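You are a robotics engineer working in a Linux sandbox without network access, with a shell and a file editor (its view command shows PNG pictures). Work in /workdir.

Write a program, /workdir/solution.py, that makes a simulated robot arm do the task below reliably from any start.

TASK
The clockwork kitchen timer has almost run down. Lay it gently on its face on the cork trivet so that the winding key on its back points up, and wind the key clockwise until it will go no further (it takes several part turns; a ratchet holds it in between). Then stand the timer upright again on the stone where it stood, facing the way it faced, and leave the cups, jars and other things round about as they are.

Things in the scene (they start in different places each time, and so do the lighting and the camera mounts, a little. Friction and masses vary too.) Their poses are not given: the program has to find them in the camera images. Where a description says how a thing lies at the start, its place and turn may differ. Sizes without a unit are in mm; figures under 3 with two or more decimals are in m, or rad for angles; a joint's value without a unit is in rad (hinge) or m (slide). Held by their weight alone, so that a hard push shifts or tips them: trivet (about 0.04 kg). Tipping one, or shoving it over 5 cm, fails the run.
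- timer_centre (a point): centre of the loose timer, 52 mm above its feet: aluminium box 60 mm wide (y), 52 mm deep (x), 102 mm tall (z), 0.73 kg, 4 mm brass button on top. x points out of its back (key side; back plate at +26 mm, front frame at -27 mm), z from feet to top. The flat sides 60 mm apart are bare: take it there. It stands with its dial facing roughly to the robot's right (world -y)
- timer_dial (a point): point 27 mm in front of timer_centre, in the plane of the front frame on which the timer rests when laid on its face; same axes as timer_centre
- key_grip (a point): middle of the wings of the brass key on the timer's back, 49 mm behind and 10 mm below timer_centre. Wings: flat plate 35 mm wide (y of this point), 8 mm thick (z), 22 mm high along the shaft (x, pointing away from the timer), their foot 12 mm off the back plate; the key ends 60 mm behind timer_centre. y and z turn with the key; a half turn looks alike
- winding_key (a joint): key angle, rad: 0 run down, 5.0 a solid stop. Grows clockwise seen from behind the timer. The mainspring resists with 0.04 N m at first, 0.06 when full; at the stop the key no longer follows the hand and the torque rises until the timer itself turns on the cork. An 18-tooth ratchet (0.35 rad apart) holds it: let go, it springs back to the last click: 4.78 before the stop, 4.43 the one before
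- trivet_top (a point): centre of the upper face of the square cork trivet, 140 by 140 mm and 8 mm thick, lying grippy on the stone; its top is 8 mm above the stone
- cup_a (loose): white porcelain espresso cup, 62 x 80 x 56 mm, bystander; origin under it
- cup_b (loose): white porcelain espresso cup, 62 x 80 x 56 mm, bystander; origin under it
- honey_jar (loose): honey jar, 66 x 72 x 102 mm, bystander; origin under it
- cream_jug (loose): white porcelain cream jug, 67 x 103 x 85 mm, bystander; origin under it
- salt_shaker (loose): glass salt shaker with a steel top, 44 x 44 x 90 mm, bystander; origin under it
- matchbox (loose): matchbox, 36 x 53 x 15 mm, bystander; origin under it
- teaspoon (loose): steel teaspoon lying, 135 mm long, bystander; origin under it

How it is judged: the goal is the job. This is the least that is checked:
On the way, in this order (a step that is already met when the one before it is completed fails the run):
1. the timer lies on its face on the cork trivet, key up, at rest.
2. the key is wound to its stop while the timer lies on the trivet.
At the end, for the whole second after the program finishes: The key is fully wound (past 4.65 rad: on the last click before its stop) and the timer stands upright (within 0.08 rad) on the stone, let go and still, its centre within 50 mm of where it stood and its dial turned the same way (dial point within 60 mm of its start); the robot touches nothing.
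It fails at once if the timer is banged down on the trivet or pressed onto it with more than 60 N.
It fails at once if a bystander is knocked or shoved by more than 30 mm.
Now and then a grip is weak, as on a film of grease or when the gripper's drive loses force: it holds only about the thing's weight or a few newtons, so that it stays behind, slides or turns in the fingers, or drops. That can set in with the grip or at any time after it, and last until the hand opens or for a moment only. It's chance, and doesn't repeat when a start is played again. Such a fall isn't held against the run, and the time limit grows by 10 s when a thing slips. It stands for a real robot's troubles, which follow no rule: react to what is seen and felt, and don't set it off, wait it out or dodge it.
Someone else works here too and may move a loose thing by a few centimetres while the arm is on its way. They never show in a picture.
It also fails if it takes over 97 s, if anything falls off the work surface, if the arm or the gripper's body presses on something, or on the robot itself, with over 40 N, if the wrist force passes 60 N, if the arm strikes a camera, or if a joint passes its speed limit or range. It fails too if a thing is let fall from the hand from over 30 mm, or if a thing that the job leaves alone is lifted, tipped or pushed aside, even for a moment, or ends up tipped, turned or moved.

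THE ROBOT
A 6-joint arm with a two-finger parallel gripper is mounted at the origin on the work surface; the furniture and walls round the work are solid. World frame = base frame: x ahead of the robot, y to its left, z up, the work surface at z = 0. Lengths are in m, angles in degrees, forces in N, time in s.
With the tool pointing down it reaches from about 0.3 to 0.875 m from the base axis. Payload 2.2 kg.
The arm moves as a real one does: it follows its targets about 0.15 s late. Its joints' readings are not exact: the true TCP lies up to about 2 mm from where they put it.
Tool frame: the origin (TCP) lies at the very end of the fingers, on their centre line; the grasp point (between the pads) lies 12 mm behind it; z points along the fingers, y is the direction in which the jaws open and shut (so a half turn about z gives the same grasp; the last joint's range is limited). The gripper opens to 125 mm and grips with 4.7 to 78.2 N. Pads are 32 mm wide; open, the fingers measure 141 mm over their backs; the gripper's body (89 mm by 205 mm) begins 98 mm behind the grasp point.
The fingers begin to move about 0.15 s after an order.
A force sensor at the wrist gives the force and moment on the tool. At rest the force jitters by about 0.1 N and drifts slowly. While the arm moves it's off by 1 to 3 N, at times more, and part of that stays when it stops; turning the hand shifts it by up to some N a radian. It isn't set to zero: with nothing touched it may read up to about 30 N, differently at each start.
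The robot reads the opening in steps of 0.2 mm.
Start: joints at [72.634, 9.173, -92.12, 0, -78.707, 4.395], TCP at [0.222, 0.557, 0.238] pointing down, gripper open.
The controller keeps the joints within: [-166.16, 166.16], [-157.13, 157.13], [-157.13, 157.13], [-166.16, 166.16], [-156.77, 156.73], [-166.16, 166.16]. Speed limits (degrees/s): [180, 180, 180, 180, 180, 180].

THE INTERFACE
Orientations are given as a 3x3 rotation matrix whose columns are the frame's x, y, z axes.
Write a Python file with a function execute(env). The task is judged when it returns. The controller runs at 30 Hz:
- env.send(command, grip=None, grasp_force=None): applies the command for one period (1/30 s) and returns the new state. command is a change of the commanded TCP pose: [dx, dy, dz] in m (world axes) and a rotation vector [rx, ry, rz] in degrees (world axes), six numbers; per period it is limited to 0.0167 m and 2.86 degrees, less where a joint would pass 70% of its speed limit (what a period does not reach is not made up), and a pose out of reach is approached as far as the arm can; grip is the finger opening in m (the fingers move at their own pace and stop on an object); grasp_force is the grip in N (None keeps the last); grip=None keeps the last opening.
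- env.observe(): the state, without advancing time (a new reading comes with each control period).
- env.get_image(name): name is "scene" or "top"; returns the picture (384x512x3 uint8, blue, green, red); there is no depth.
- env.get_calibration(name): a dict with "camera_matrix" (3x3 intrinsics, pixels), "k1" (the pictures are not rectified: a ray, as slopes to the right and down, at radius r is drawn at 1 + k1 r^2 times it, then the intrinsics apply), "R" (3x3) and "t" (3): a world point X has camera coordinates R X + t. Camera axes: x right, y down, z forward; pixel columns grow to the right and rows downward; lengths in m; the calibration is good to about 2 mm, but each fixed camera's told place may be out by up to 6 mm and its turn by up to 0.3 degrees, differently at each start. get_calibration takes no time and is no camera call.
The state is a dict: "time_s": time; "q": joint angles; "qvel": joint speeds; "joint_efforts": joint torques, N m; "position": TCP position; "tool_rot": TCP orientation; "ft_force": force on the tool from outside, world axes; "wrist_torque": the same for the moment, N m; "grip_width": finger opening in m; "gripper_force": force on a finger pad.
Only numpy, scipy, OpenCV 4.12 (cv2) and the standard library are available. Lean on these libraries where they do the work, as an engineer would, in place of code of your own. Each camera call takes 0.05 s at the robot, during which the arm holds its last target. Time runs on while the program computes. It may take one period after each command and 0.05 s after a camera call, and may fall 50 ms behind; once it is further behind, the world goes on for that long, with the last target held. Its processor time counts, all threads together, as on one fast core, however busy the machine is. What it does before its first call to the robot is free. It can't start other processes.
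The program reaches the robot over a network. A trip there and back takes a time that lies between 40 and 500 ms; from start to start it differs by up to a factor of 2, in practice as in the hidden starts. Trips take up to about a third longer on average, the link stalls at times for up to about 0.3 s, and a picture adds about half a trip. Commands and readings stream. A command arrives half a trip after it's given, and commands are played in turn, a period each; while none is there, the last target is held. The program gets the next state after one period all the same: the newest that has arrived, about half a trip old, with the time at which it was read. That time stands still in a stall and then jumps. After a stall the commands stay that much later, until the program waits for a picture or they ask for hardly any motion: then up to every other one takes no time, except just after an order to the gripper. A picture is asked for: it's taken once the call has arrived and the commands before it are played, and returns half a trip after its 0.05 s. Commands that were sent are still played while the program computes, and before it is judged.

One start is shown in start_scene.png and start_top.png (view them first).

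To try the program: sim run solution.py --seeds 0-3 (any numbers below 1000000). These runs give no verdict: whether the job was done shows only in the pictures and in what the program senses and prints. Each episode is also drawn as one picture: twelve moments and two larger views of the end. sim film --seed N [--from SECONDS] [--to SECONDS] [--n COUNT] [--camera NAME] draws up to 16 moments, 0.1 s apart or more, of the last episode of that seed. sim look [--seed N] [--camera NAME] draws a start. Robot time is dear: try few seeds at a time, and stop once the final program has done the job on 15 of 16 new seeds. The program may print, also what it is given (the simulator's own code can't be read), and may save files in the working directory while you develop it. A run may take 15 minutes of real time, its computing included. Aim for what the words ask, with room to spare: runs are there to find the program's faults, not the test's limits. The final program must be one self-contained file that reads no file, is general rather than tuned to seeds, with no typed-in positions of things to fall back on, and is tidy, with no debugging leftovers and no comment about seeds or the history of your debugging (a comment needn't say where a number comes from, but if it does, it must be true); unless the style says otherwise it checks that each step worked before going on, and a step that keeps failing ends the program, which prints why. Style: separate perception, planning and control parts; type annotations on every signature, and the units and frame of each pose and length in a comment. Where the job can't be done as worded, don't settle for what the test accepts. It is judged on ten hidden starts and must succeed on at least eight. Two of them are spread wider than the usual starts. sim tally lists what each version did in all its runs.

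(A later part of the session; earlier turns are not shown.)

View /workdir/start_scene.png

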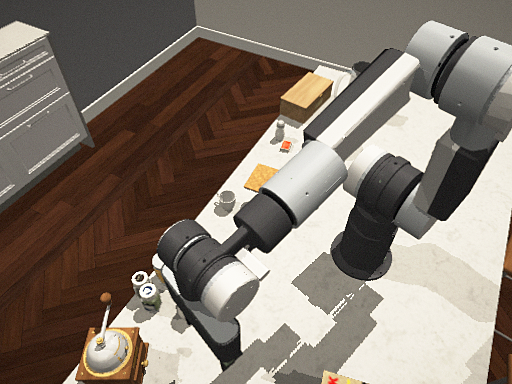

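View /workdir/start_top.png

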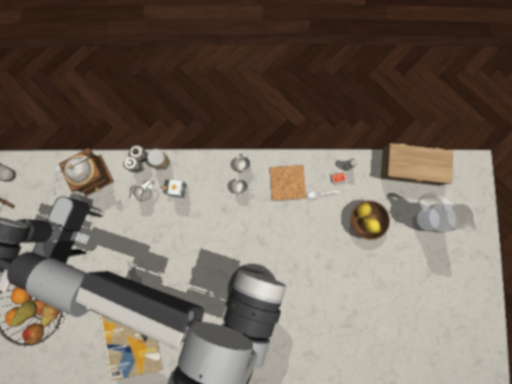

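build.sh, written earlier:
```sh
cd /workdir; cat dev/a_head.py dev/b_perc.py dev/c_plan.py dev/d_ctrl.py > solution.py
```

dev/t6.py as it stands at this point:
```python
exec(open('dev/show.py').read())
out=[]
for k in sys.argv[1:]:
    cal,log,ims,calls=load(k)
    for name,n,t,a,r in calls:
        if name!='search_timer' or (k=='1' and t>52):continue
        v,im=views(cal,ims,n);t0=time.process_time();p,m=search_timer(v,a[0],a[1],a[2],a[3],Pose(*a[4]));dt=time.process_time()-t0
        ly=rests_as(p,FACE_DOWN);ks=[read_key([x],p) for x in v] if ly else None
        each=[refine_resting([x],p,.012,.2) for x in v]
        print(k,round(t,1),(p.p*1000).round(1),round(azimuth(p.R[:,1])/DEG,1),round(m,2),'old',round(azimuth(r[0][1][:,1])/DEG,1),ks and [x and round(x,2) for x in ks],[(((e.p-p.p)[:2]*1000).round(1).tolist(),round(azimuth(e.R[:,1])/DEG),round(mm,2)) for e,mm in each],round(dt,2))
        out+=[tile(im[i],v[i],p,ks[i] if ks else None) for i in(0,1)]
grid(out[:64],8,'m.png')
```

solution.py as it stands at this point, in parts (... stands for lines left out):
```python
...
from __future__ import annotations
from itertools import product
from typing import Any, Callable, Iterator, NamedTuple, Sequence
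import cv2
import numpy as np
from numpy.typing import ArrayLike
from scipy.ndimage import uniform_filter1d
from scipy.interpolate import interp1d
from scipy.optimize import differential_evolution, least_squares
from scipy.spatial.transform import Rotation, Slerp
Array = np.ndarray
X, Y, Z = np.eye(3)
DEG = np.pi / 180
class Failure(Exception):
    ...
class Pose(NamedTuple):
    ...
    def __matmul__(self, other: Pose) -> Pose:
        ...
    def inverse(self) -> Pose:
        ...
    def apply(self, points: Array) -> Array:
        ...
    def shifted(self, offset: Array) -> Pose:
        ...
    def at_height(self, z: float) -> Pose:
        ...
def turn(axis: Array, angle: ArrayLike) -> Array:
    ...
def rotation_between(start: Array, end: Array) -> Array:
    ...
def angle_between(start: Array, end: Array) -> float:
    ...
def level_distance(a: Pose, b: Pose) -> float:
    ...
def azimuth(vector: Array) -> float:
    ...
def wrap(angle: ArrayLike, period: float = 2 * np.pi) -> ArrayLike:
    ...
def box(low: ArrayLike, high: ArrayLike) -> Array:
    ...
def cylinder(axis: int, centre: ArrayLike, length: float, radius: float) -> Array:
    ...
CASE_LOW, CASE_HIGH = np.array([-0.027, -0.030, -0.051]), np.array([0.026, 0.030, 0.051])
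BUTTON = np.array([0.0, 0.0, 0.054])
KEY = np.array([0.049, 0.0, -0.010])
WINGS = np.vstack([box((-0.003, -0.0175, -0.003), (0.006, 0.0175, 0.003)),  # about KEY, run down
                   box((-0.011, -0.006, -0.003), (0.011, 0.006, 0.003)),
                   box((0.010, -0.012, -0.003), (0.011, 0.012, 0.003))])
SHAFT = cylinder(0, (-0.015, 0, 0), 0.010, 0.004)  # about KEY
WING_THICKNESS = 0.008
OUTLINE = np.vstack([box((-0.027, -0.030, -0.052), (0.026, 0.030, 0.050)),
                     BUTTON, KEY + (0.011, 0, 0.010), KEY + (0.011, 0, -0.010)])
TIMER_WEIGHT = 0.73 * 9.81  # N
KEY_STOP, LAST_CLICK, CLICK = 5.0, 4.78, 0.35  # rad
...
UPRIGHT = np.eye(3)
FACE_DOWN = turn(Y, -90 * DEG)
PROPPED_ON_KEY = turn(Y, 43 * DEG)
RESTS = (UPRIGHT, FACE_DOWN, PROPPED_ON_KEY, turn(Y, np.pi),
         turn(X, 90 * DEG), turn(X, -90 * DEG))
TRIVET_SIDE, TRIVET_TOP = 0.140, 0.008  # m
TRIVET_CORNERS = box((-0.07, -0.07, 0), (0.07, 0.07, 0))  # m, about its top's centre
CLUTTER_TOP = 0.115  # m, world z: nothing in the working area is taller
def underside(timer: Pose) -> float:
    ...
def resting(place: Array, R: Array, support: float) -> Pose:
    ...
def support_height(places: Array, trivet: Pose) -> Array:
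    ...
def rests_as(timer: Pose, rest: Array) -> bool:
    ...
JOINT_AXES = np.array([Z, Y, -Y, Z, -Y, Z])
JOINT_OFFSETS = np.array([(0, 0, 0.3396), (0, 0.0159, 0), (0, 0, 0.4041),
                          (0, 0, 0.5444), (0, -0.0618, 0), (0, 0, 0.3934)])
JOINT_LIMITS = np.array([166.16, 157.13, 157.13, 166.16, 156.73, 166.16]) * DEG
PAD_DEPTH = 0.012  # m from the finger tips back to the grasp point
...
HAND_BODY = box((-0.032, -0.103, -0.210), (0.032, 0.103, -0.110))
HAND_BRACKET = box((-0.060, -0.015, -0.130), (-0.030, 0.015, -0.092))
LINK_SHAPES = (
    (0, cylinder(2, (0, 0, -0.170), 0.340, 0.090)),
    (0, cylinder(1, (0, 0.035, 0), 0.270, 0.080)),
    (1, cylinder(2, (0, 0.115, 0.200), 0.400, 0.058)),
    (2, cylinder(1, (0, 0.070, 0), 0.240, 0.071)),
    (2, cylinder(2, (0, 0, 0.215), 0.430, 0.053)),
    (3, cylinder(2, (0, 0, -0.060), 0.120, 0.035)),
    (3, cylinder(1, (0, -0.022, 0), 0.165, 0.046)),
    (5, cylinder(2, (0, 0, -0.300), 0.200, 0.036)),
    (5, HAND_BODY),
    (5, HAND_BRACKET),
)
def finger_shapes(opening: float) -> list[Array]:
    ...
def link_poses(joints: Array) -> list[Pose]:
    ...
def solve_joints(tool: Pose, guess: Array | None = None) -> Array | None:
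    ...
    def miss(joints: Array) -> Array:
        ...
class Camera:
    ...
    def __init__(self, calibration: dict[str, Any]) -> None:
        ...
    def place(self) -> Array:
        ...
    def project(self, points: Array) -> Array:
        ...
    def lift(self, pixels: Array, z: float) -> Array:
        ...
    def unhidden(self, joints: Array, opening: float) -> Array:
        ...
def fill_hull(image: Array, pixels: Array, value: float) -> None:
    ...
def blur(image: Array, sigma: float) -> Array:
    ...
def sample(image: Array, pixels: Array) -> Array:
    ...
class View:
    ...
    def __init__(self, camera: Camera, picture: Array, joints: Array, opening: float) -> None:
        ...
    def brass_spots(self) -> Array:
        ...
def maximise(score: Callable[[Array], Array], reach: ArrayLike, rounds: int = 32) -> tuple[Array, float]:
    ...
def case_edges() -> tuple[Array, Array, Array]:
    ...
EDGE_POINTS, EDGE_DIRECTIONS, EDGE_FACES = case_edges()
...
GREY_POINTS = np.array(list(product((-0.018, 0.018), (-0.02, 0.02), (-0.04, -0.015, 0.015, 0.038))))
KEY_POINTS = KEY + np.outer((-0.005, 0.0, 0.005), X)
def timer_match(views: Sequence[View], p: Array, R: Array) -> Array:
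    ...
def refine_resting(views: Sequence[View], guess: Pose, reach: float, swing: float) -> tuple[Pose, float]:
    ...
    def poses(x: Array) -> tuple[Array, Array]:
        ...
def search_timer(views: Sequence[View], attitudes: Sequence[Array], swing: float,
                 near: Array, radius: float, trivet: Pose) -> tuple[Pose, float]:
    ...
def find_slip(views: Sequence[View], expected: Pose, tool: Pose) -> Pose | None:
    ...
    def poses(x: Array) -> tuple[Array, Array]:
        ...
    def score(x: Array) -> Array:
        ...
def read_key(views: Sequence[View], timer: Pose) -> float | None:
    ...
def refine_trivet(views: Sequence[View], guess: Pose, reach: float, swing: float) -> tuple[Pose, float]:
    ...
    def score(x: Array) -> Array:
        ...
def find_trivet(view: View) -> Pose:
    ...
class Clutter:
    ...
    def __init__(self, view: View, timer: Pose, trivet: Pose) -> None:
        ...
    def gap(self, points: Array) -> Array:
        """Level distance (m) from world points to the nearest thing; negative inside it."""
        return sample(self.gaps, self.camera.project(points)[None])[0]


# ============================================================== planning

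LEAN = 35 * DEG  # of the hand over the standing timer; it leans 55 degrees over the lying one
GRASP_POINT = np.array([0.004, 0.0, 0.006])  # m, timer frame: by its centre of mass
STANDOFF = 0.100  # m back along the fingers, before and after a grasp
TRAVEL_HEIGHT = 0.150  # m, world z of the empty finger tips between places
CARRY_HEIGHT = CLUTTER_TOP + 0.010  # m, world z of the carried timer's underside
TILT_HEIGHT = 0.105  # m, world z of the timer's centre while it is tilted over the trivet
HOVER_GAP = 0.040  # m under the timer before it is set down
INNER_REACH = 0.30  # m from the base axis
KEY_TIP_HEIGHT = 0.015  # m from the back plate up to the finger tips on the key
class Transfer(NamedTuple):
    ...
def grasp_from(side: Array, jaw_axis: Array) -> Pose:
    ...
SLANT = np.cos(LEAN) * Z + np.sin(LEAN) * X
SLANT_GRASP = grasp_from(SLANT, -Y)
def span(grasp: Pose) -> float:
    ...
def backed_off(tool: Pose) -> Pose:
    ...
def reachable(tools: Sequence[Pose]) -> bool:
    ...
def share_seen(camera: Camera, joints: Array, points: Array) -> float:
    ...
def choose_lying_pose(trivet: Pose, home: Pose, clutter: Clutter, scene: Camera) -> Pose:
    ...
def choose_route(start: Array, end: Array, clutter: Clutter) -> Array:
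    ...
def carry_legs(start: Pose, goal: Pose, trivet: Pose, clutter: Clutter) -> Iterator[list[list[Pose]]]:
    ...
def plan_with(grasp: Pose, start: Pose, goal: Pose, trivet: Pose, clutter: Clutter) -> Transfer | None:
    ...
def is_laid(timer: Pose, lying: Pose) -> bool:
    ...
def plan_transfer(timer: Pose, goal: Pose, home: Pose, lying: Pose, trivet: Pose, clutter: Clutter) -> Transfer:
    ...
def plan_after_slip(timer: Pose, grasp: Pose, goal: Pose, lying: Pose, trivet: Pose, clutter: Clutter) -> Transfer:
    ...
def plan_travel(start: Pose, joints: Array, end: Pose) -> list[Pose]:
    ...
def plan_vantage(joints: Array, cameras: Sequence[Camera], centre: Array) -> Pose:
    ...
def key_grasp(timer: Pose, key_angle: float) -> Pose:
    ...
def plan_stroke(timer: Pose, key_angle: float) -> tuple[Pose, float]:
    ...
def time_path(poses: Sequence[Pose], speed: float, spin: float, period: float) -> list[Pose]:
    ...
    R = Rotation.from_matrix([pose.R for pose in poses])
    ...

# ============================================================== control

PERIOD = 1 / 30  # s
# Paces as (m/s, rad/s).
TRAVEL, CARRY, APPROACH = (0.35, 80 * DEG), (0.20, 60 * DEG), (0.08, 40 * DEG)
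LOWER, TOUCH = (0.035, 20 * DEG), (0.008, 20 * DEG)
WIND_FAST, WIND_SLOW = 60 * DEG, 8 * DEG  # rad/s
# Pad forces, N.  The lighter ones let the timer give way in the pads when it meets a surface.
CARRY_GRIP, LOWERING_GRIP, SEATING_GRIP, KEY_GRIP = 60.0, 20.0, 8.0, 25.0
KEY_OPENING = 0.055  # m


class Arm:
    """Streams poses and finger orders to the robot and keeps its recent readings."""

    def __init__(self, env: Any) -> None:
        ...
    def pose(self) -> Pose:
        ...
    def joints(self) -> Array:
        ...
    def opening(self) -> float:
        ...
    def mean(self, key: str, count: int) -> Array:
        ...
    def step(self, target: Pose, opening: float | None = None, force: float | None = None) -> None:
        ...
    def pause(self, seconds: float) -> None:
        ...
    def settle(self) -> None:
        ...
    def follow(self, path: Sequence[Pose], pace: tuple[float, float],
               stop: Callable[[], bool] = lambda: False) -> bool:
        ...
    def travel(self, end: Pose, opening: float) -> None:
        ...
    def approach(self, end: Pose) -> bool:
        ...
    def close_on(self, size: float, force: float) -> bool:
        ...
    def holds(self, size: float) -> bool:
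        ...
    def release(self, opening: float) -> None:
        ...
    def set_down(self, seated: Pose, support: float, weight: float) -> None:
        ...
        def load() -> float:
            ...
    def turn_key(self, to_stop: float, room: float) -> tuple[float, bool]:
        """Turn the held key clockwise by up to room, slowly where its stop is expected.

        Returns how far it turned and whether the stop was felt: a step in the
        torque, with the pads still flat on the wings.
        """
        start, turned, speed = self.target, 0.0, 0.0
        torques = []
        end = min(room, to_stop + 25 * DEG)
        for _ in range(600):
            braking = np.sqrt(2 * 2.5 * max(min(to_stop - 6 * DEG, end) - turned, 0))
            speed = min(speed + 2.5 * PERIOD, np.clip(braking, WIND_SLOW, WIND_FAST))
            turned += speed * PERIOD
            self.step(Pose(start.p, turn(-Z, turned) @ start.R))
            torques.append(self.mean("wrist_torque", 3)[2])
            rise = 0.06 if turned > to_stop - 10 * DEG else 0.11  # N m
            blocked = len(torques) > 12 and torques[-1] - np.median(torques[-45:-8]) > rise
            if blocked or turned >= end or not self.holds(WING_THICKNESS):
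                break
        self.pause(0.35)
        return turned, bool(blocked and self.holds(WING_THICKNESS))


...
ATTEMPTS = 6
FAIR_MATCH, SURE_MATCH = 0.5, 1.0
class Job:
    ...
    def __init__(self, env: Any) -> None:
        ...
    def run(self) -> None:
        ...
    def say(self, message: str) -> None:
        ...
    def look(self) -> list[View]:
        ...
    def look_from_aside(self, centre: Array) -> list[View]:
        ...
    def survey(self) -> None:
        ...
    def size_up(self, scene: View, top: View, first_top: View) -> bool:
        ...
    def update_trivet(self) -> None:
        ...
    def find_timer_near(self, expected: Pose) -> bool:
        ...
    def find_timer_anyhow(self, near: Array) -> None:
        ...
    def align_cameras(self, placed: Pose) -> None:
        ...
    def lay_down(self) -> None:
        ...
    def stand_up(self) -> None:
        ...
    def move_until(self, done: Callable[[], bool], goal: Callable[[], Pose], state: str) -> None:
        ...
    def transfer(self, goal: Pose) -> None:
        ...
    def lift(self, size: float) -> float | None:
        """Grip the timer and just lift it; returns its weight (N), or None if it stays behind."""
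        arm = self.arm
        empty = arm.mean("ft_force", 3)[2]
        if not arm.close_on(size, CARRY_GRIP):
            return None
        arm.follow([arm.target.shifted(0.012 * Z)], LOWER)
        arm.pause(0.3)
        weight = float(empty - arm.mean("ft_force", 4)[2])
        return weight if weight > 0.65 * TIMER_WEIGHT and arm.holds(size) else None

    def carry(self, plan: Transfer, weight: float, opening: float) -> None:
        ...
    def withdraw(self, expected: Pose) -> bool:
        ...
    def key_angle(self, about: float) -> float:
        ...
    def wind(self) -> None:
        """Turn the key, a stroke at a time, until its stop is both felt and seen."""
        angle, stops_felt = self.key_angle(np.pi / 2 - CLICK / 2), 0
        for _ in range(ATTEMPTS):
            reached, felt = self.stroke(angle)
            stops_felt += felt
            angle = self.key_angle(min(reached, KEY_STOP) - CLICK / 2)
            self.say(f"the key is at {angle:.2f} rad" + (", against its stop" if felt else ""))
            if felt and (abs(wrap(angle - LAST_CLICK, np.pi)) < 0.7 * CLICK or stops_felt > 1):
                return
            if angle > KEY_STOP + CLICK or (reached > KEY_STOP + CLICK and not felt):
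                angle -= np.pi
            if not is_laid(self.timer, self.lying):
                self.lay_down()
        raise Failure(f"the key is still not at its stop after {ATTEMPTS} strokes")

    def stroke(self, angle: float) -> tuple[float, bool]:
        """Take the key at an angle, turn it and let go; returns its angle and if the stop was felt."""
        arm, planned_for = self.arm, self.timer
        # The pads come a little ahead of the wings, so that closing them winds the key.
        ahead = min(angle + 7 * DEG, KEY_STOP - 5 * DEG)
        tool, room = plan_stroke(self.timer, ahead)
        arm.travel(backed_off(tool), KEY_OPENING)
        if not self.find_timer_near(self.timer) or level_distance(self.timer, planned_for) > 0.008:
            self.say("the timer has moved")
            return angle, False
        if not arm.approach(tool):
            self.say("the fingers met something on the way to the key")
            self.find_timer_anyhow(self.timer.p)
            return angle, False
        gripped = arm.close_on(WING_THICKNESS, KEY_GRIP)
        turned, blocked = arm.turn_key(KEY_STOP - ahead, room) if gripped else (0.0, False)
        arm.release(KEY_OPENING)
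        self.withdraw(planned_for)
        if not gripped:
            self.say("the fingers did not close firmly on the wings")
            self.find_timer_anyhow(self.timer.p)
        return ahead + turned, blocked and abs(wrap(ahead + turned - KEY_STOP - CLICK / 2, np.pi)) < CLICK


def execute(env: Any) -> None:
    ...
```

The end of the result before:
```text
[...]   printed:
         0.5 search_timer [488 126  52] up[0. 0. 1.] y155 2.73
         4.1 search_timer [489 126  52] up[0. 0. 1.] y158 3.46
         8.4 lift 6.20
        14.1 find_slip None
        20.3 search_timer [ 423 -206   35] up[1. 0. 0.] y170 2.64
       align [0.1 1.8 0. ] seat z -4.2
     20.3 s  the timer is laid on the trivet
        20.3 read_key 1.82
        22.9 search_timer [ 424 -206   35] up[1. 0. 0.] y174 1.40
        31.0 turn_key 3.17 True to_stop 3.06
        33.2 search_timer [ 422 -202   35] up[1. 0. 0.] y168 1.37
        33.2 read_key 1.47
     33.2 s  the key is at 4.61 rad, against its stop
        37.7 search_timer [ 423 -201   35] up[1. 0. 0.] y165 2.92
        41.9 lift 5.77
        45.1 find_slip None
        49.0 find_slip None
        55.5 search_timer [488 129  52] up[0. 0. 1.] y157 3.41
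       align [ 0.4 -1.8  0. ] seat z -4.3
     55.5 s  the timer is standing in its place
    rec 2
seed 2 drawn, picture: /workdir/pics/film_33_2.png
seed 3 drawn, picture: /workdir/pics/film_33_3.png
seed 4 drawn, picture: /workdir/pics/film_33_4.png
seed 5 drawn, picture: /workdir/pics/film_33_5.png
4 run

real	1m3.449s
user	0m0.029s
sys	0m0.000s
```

```bash
cd /workdir; cat > dev/tq.py <<'E'
exec(open('dev/show.py').read())
rows=[]
for k in sys.argv[1:]:
    cal,log,ims,calls=load(k)
    c=[c for c in calls if c[0]=='turn_key'][0]
    L=[s for s in log if c[2]-8<s['time_s']<c[2]+1];g=lambda k:np.array([s[k] for s in L])
    T=g('wrist_torque');F=g('ft_force')
    plot(g('time_s'),[(f'{k} Tz, J6speed/300, Fz/50',np.c_[T[:,2]-T[0,2],g('qvel')[:,5]/300,(F[:,2]-F[0,2])/50],(-.1,.3))],'t.png',900,260);a=cv2.imread('t.png')
    plot(g('time_s'),[('Txy',(T-T[0])[:,:2],(-2,2))],'t.png',900,260);rows.append(np.hstack([a,cv2.imread('t.png')]))
cv2.imwrite('z.png',np.vstack(rows))
E
python3 dev/tq.py 0 2 3 4 5; cat > dev/keys.py <<'E'
exec(open('dev/show.py').read())
out=[]
for k in sys.argv[1:]:
    cal,log,ims,calls=load(k)
    for name,n,t,a,r in calls:
        if name!='read_key' or (k=='1' and (t>44 or t<21)):continue
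        v,im=views(cal,ims,n);p=Pose(*a[0]);ks=[read_key([x],p) for x in v];print(k,round(t,1),r,[x and round(x,2) for x in ks],round(read_key(v,p),2))
        c=v[0].camera.project(p.apply(KEY)).round().astype(int);cr=lambda x:cv2.resize(x[c[1]-11:c[1]+12,c[0]-11:c[0]+12],None,fx=9,fy=9,interpolation=0)
        cm=lambda x:cv2.applyColorMap(np.clip(x*255,0,255).astype(np.uint8),cv2.COLORMAP_TURBO)
        t_=[cr(im[0]),cr(cm(v[0].yellow*1.5)),cr(cm(v[0].gold*2))]
        kk=4.78-.349*round((4.78-ks[0])/.349)
        for x in t_[1:]:cv2.polylines(x,[cv2.convexHull(((v[0].camera.project(p.apply(KEY+WINGS@turn(-X,ks[0]).T))-c+11.5)*9).astype(np.int32))],True,(255,255,255))
        cv2.putText(t_[0],f'{k} {t:.0f} {ks[0]:.2f}',(2,14),0,.5,(0,0,255));out+=t_
grid(out,9,'m.png')
E
python3 dev/keys.py 0 1 2 3 4 5
```

View /workdir/z.png

View /workdir/m.png

```text
0 21.3 1.6057029118347832 [1.54, 1.61] 1.61
0 34.4 1.53588974175501 [1.47, None] 1.47
1 31.4 0.5585053606381855 [0.56, None] 0.56
1 43.3 2.5132741228718345 [1.54, None] 1.54
2 20.3 1.8151424220741028 [1.82, None] 1.82
2 33.2 1.4660765716752369 [1.47, None] 1.47
3 21.3 1.2566370614359172 [1.26, 1.26] 1.26
3 34.8 1.6057029118347832 [1.61, None] 1.61
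4 20.0 1.6057029118347832 [1.61, 1.68] 1.61
4 31.5 1.2566370614359172 [1.26, None] 1.26
4 43.5 1.53588974175501 [1.54, None] 1.54
5 21.7 1.9547687622336491 [2.09, 2.02] 2.02
5 34.8 1.8849555921538759 [1.88, None] 1.88
5 45.8 1.8151424220741028 [1.82, None] 1.82
```

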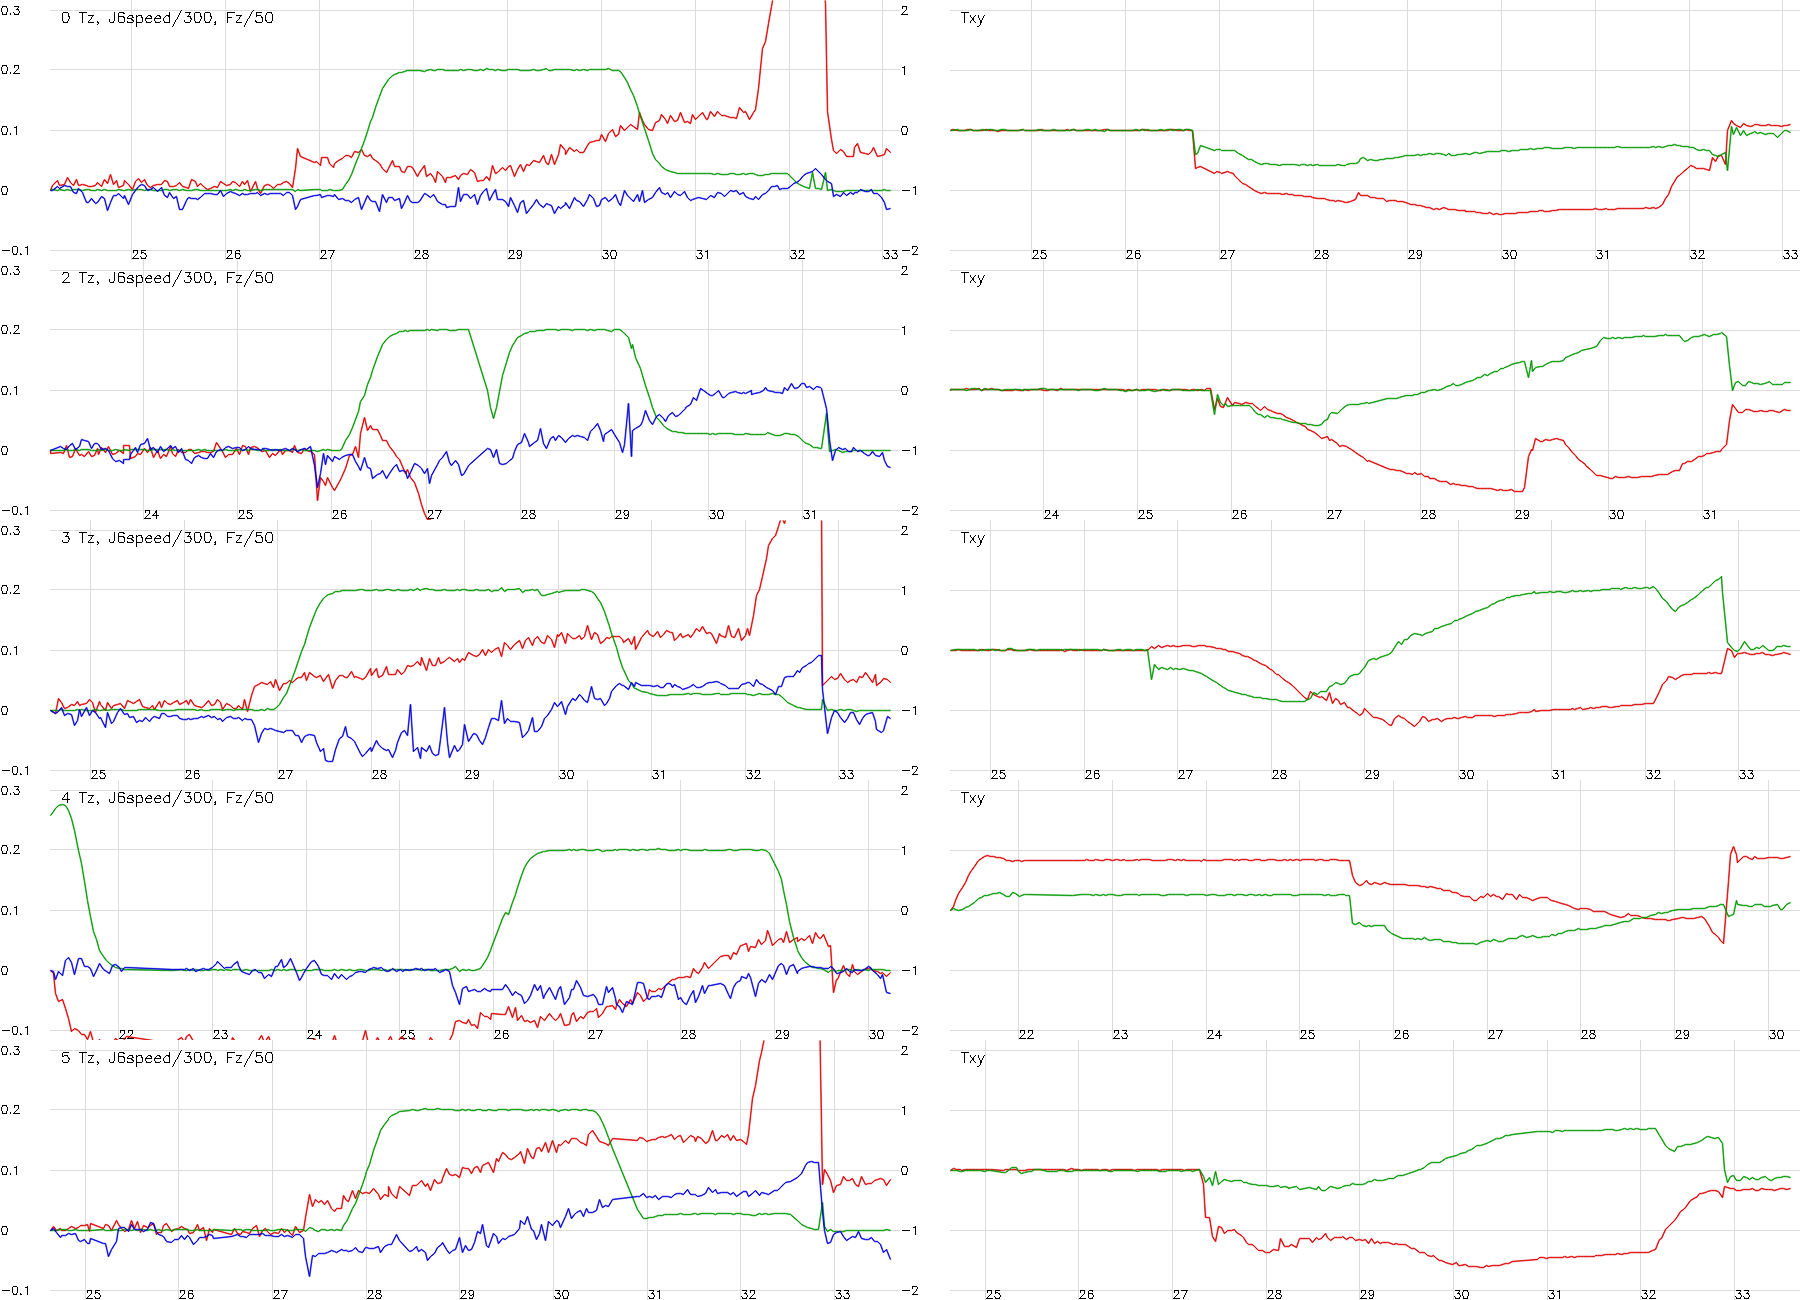

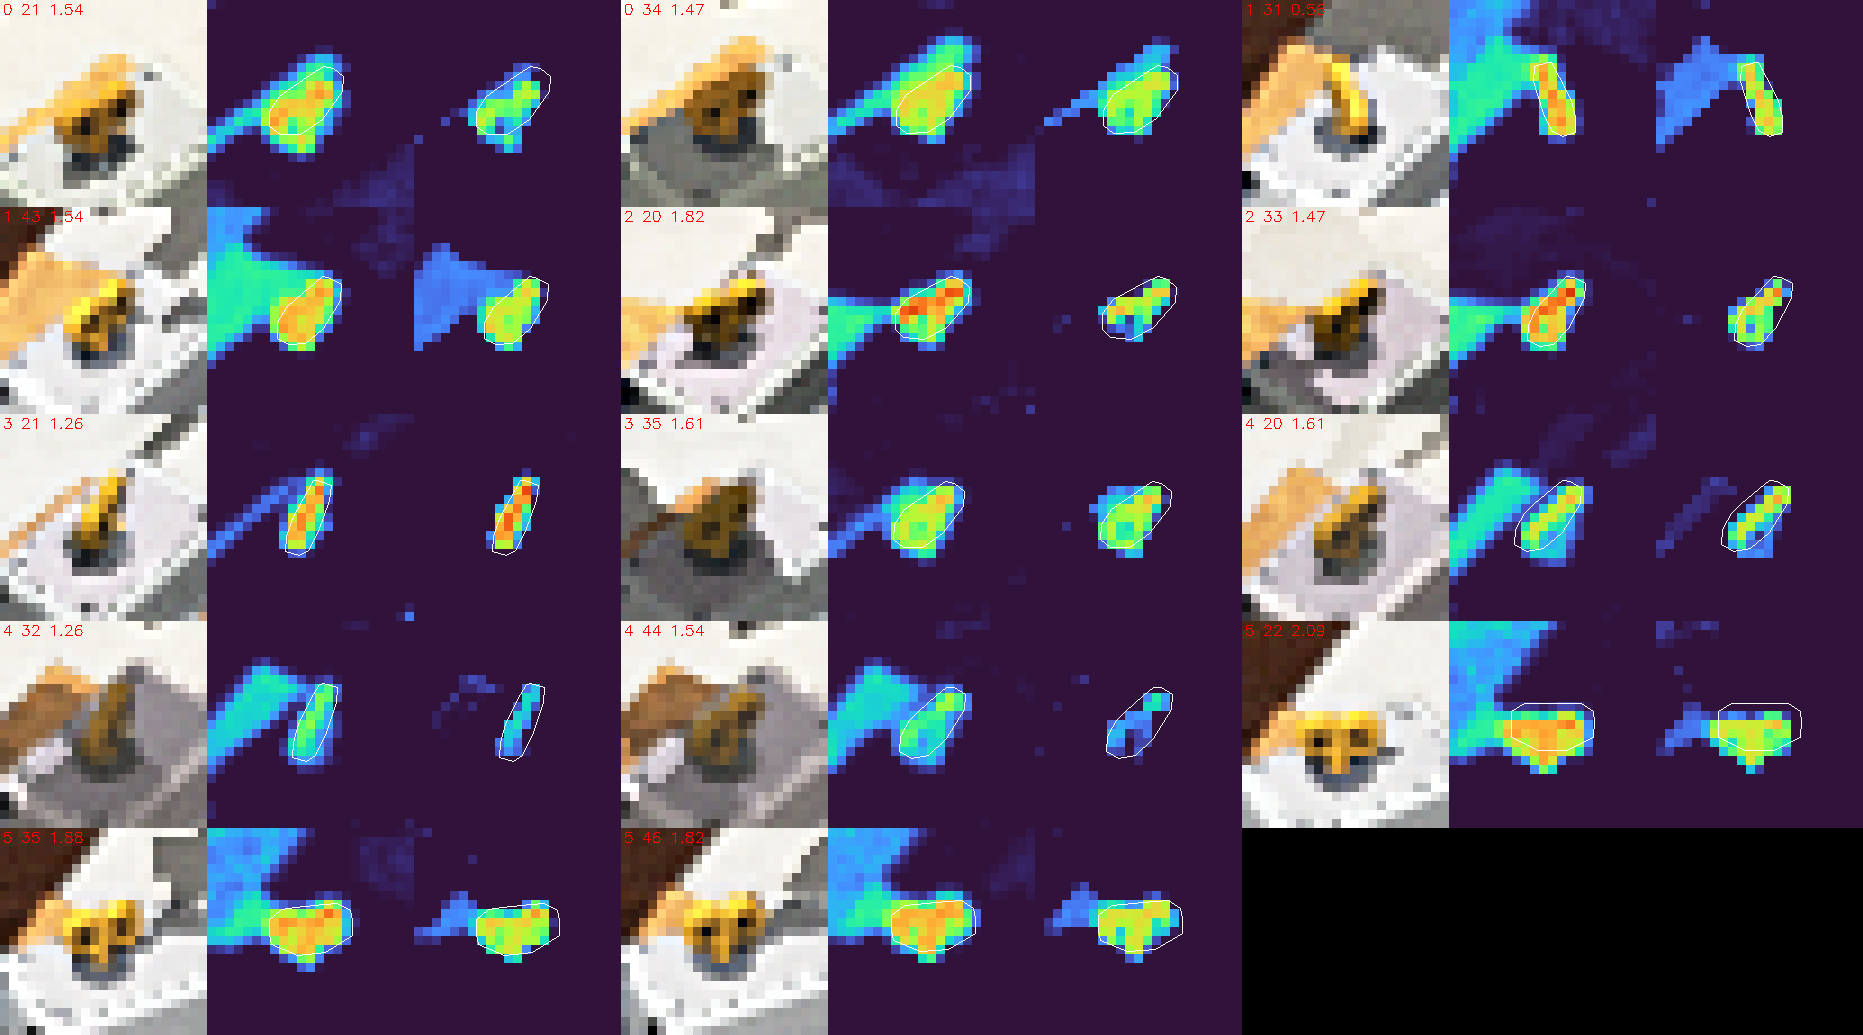

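```bash
cd /workdir; python3 - <<'E'
exec(open('dev/ed.py').read())
between(D,"        start, turned, speed = self.target","        self.pause(0.35)",'''        start, turned, speed, blocked = self.target, 0.0, 0.0, False
        history = []  # last joint's angle and torque about the key (N m), per period
        end = min(room, to_stop + 25 * DEG)
        while turned < end and not blocked and self.holds(WING_THICKNESS):
            braking = np.sqrt(2 * WIND_ACCELERATION * max(min(to_stop - 6 * DEG, end) - turned, 0))
            speed = min(speed + WIND_ACCELERATION * PERIOD, np.clip(braking, WIND_SLOW, WIND_FAST))
            turned += speed * PERIOD
            self.step(Pose(start.p, turn(-Z, turned) @ start.R))
            history.append((self.joints[5], self.mean("wrist_torque", 3)[2]))
            if len(history) > 10:
                swing, rise = history[-1] - np.median(history[-22:-8], axis=0)
                blocked = rise > 0.07 + 0.2 * abs(swing)  # the sensor's zero shifts as the hand turns
''')
edit(D,"WIND_FAST, WIND_SLOW = 60 * DEG, 8 * DEG  # rad/s\n","WIND_FAST, WIND_SLOW = 60 * DEG, 8 * DEG  # rad/s\nWIND_ACCELERATION = 2.5  # rad/s^2\n",
"(abs(wrap(angle - LAST_CLICK, np.pi)) < 0.7 * CLICK or","(-0.7 * CLICK < wrap(angle - LAST_CLICK, np.pi) < 1.5 * CLICK or",
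"blocked and abs(wrap(ahead + turned - KEY_STOP - CLICK / 2, np.pi)) < CLICK","blocked and -0.08 < wrap(ahead + turned - KEY_STOP, np.pi) < 0.6",
"0.65 * TIMER_WEIGHT","0.55 * TIMER_WEIGHT")
edit(C,"0.004, 0.0, 0.006","0.005, 0.0, 0.006")
E
cat >> dev/rec.py <<'E'

def loosen(*events):
    """events: (grasp number, condition(reading, seconds since grasp), periods or None = until opened, extra gap)"""
    def make(E):
        st=dict(n=0,held=False,t0=0,left=0,done=set(),want=0.125)
        def hook(s,grip,force):
            if grip is not None:st['want']=grip
            if not s.log:return grip,force
            r=s.log[-1]
            if st['want']==0 and not st['held'] and r['gripper_force']>5:st.update(held=True,n=st['n']+1,t0=r['time_s'],w=r['grip_width'])
            if st['want']>0:st.update(held=False,left=0);return grip,force
            for i,(n,cond,per,gap) in enumerate(events):
                if i not in st['done'] and st['held'] and st['n']==n and cond(r,r['time_s']-st['t0']):
                    st['done'].add(i);st.update(left=per or 9999,gap=gap);print('   FAULT at',round(r['time_s'],1),r['position'])
            if st['left']>0:
                st['left']-=1
                return (st['w']+st['gap'] if st['left'] else 0.0),force
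            return grip,force
        return hook
    return make
E
sh dev/build.sh
mk(){ (cat dev/run.py; echo "FAULT=loosen($2)") > dev/f_$1.py; }
mk a "(1,lambda r,t:t>0.1,None,.001),(2,lambda r,t:r['position'][1]<0.06,14,.002)"
mk b "(1,lambda r,t:r['tool_rot'][1][2]>0.0,14,.002)"
mk c "(1,lambda r,t:r['tool_rot'][1][2]>0.1,3,.001),(2,lambda r,t:t>2,None,.02)"
mk d "(3,lambda r,t:r['tool_rot'][1][2]<0.4,3,.001),(3,lambda r,t:r['position'][1]>0.03,14,.002)"
sim run dev/f_a.py --seeds 6; sim run dev/f_b.py --seeds 7
```

```text
seed 6: ran (72.48 s, 1.36 s of it while the program computed)
  peaks (forces smoothed over 0.04 s; joint_speed as a share of its limit): {'wrist_N': 12.92, 'joint_speed': 0.53}
  printed:
         0.3 search_timer [468  84  52] up[0. 0. 1.] y163 3.22
         3.9 search_timer [469  85  52] up[0. 0. 1.] y167 3.31
       FAULT at 7.4 [0.4671 0.0825 0.0483]
         8.2 lift None
      8.2 s  the grip did not hold
        10.3 search_timer [470  84  52] up[0. 0. 1.] y168 2.64
        11.6 search_timer [469  85  52] up[0. 0. 1.] y167 2.55
        16.0 lift 6.22
       FAULT at 17.2 [0.4468 0.0458 0.1753]
     18.1 s  the timer fell out of the hand
        20.9 search_timer [ 476 -107   27] up[1. 0. 0.] y-178 2.40
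        23.1 search_timer [ 476 -109   27] up[1. 0. 0.] y-179 1.34
        27.3 lift 5.56
        29.9 find_slip None
        37.4 search_timer [ 441 -190   35] up[1. 0. 0.] y165 1.45
       align [-1.8  1.7  0. ] seat z -13.1
     37.4 s  the timer is laid on the trivet
        37.4 read_key 2.02
        39.3 search_timer [ 439 -188   35] up[1. 0. 0.] y165 1.47
        47.3 turn_key 2.98 True to_stop 2.85
        49.6 search_timer [ 440 -185   35] up[1. 0. 0.] y161 1.48
        49.6 read_key 1.68
     49.6 s  the key is at 4.82 rad, against its stop
        53.9 search_timer [ 440 -186   35] up[1. 0. 0.] y161 3.10
        58.0 lift 6.58
        61.2 find_slip None
        64.8 find_slip None
        71.0 search_timer [469  86  52] up[0. 0. 1.] y168 2.27
       align [-1.2 -0.4  0. ] seat z -3.1
     71.0 s  the timer is standing in its place
    rec 6
seed 6 drawn, picture: /workdir/pics/film_34_6.png
1 run
seed 7: ran (84.03 s, 1.79 s of it while the program computed)
  peaks (forces smoothed over 0.04 s; joint_speed as a share of its limit): {'wrist_N': 13.06, 'joint_speed': 0.57}
  printed:
         0.3 search_timer [406 237  52] up[0. 0. 1.] y152 1.40
         3.2 search_timer [413 235  52] up[0. 0. 1.] y153 2.52
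         7.4 lift 6.77
       FAULT at 12.0 [ 0.4244 -0.1107  0.1008]
     14.2 s  the timer fell out of the hand
        17.7 search_timer [ 420 -146   35] up[1. 0. 0.] y179 3.38
        19.9 search_timer [ 420 -146   35] up[1. 0. 0.] y179 1.20
        24.0 lift 6.86
        25.7 find_slip None
        31.5 search_timer [ 427 -114   35] up[1. 0. 0.] y176 1.14
       align [1.8 0.9 0. ] seat z -5.5
     31.5 s  the timer is laid on the trivet
        31.5 read_key 1.61
        33.0 search_timer [ 427 -113   35] up[1. 0. 0.] y174 1.27
        41.5 turn_key 3.42 True to_stop 3.27
        44.0 search_timer [ 426 -107   35] up[1. 0. 0.] y169 1.10
        44.0 read_key 2.58
     44.0 s  the key is at 5.72 rad, against its stop
        47.0 search_timer [ 426 -107   35] up[1. 0. 0.] y169 0.97
        52.6 search_timer [ 426 -107   35] up[1. 0. 0.] y169 0.94
     52.6 s  the fingers did not close firmly on the wings
        54.4 search_timer [ 426 -107   35] up[1. 0. 0.] y168 3.66
        54.4 read_key 1.61
     54.4 s  the key is at 1.61 rad
        56.5 search_timer [ 426 -107   35] up[1. 0. 0.] y169 1.23
        60.7 turn_key 0.57 True to_stop 3.27
        62.8 search_timer [ 421 -103   35] up[1. 0. 0.] y146 1.34
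        62.8 read_key 2.37
     62.8 s  the key is at 2.37 rad, against its stop
        65.2 search_timer [ 420 -103   35] up[1. 0. 0.] y146 3.73
        69.2 lift 7.14
        72.2 find_slip None
        76.4 find_slip None
        82.6 search_timer [416 238  52] up[0. 0. 1.] y152 2.48
       align [-0.8 -2.3  0. ] seat z -5.3
     82.6 s  the timer is standing in its place
    rec 7
seed 7 drawn, picture: /workdir/pics/film_35_7.png
1 run
```

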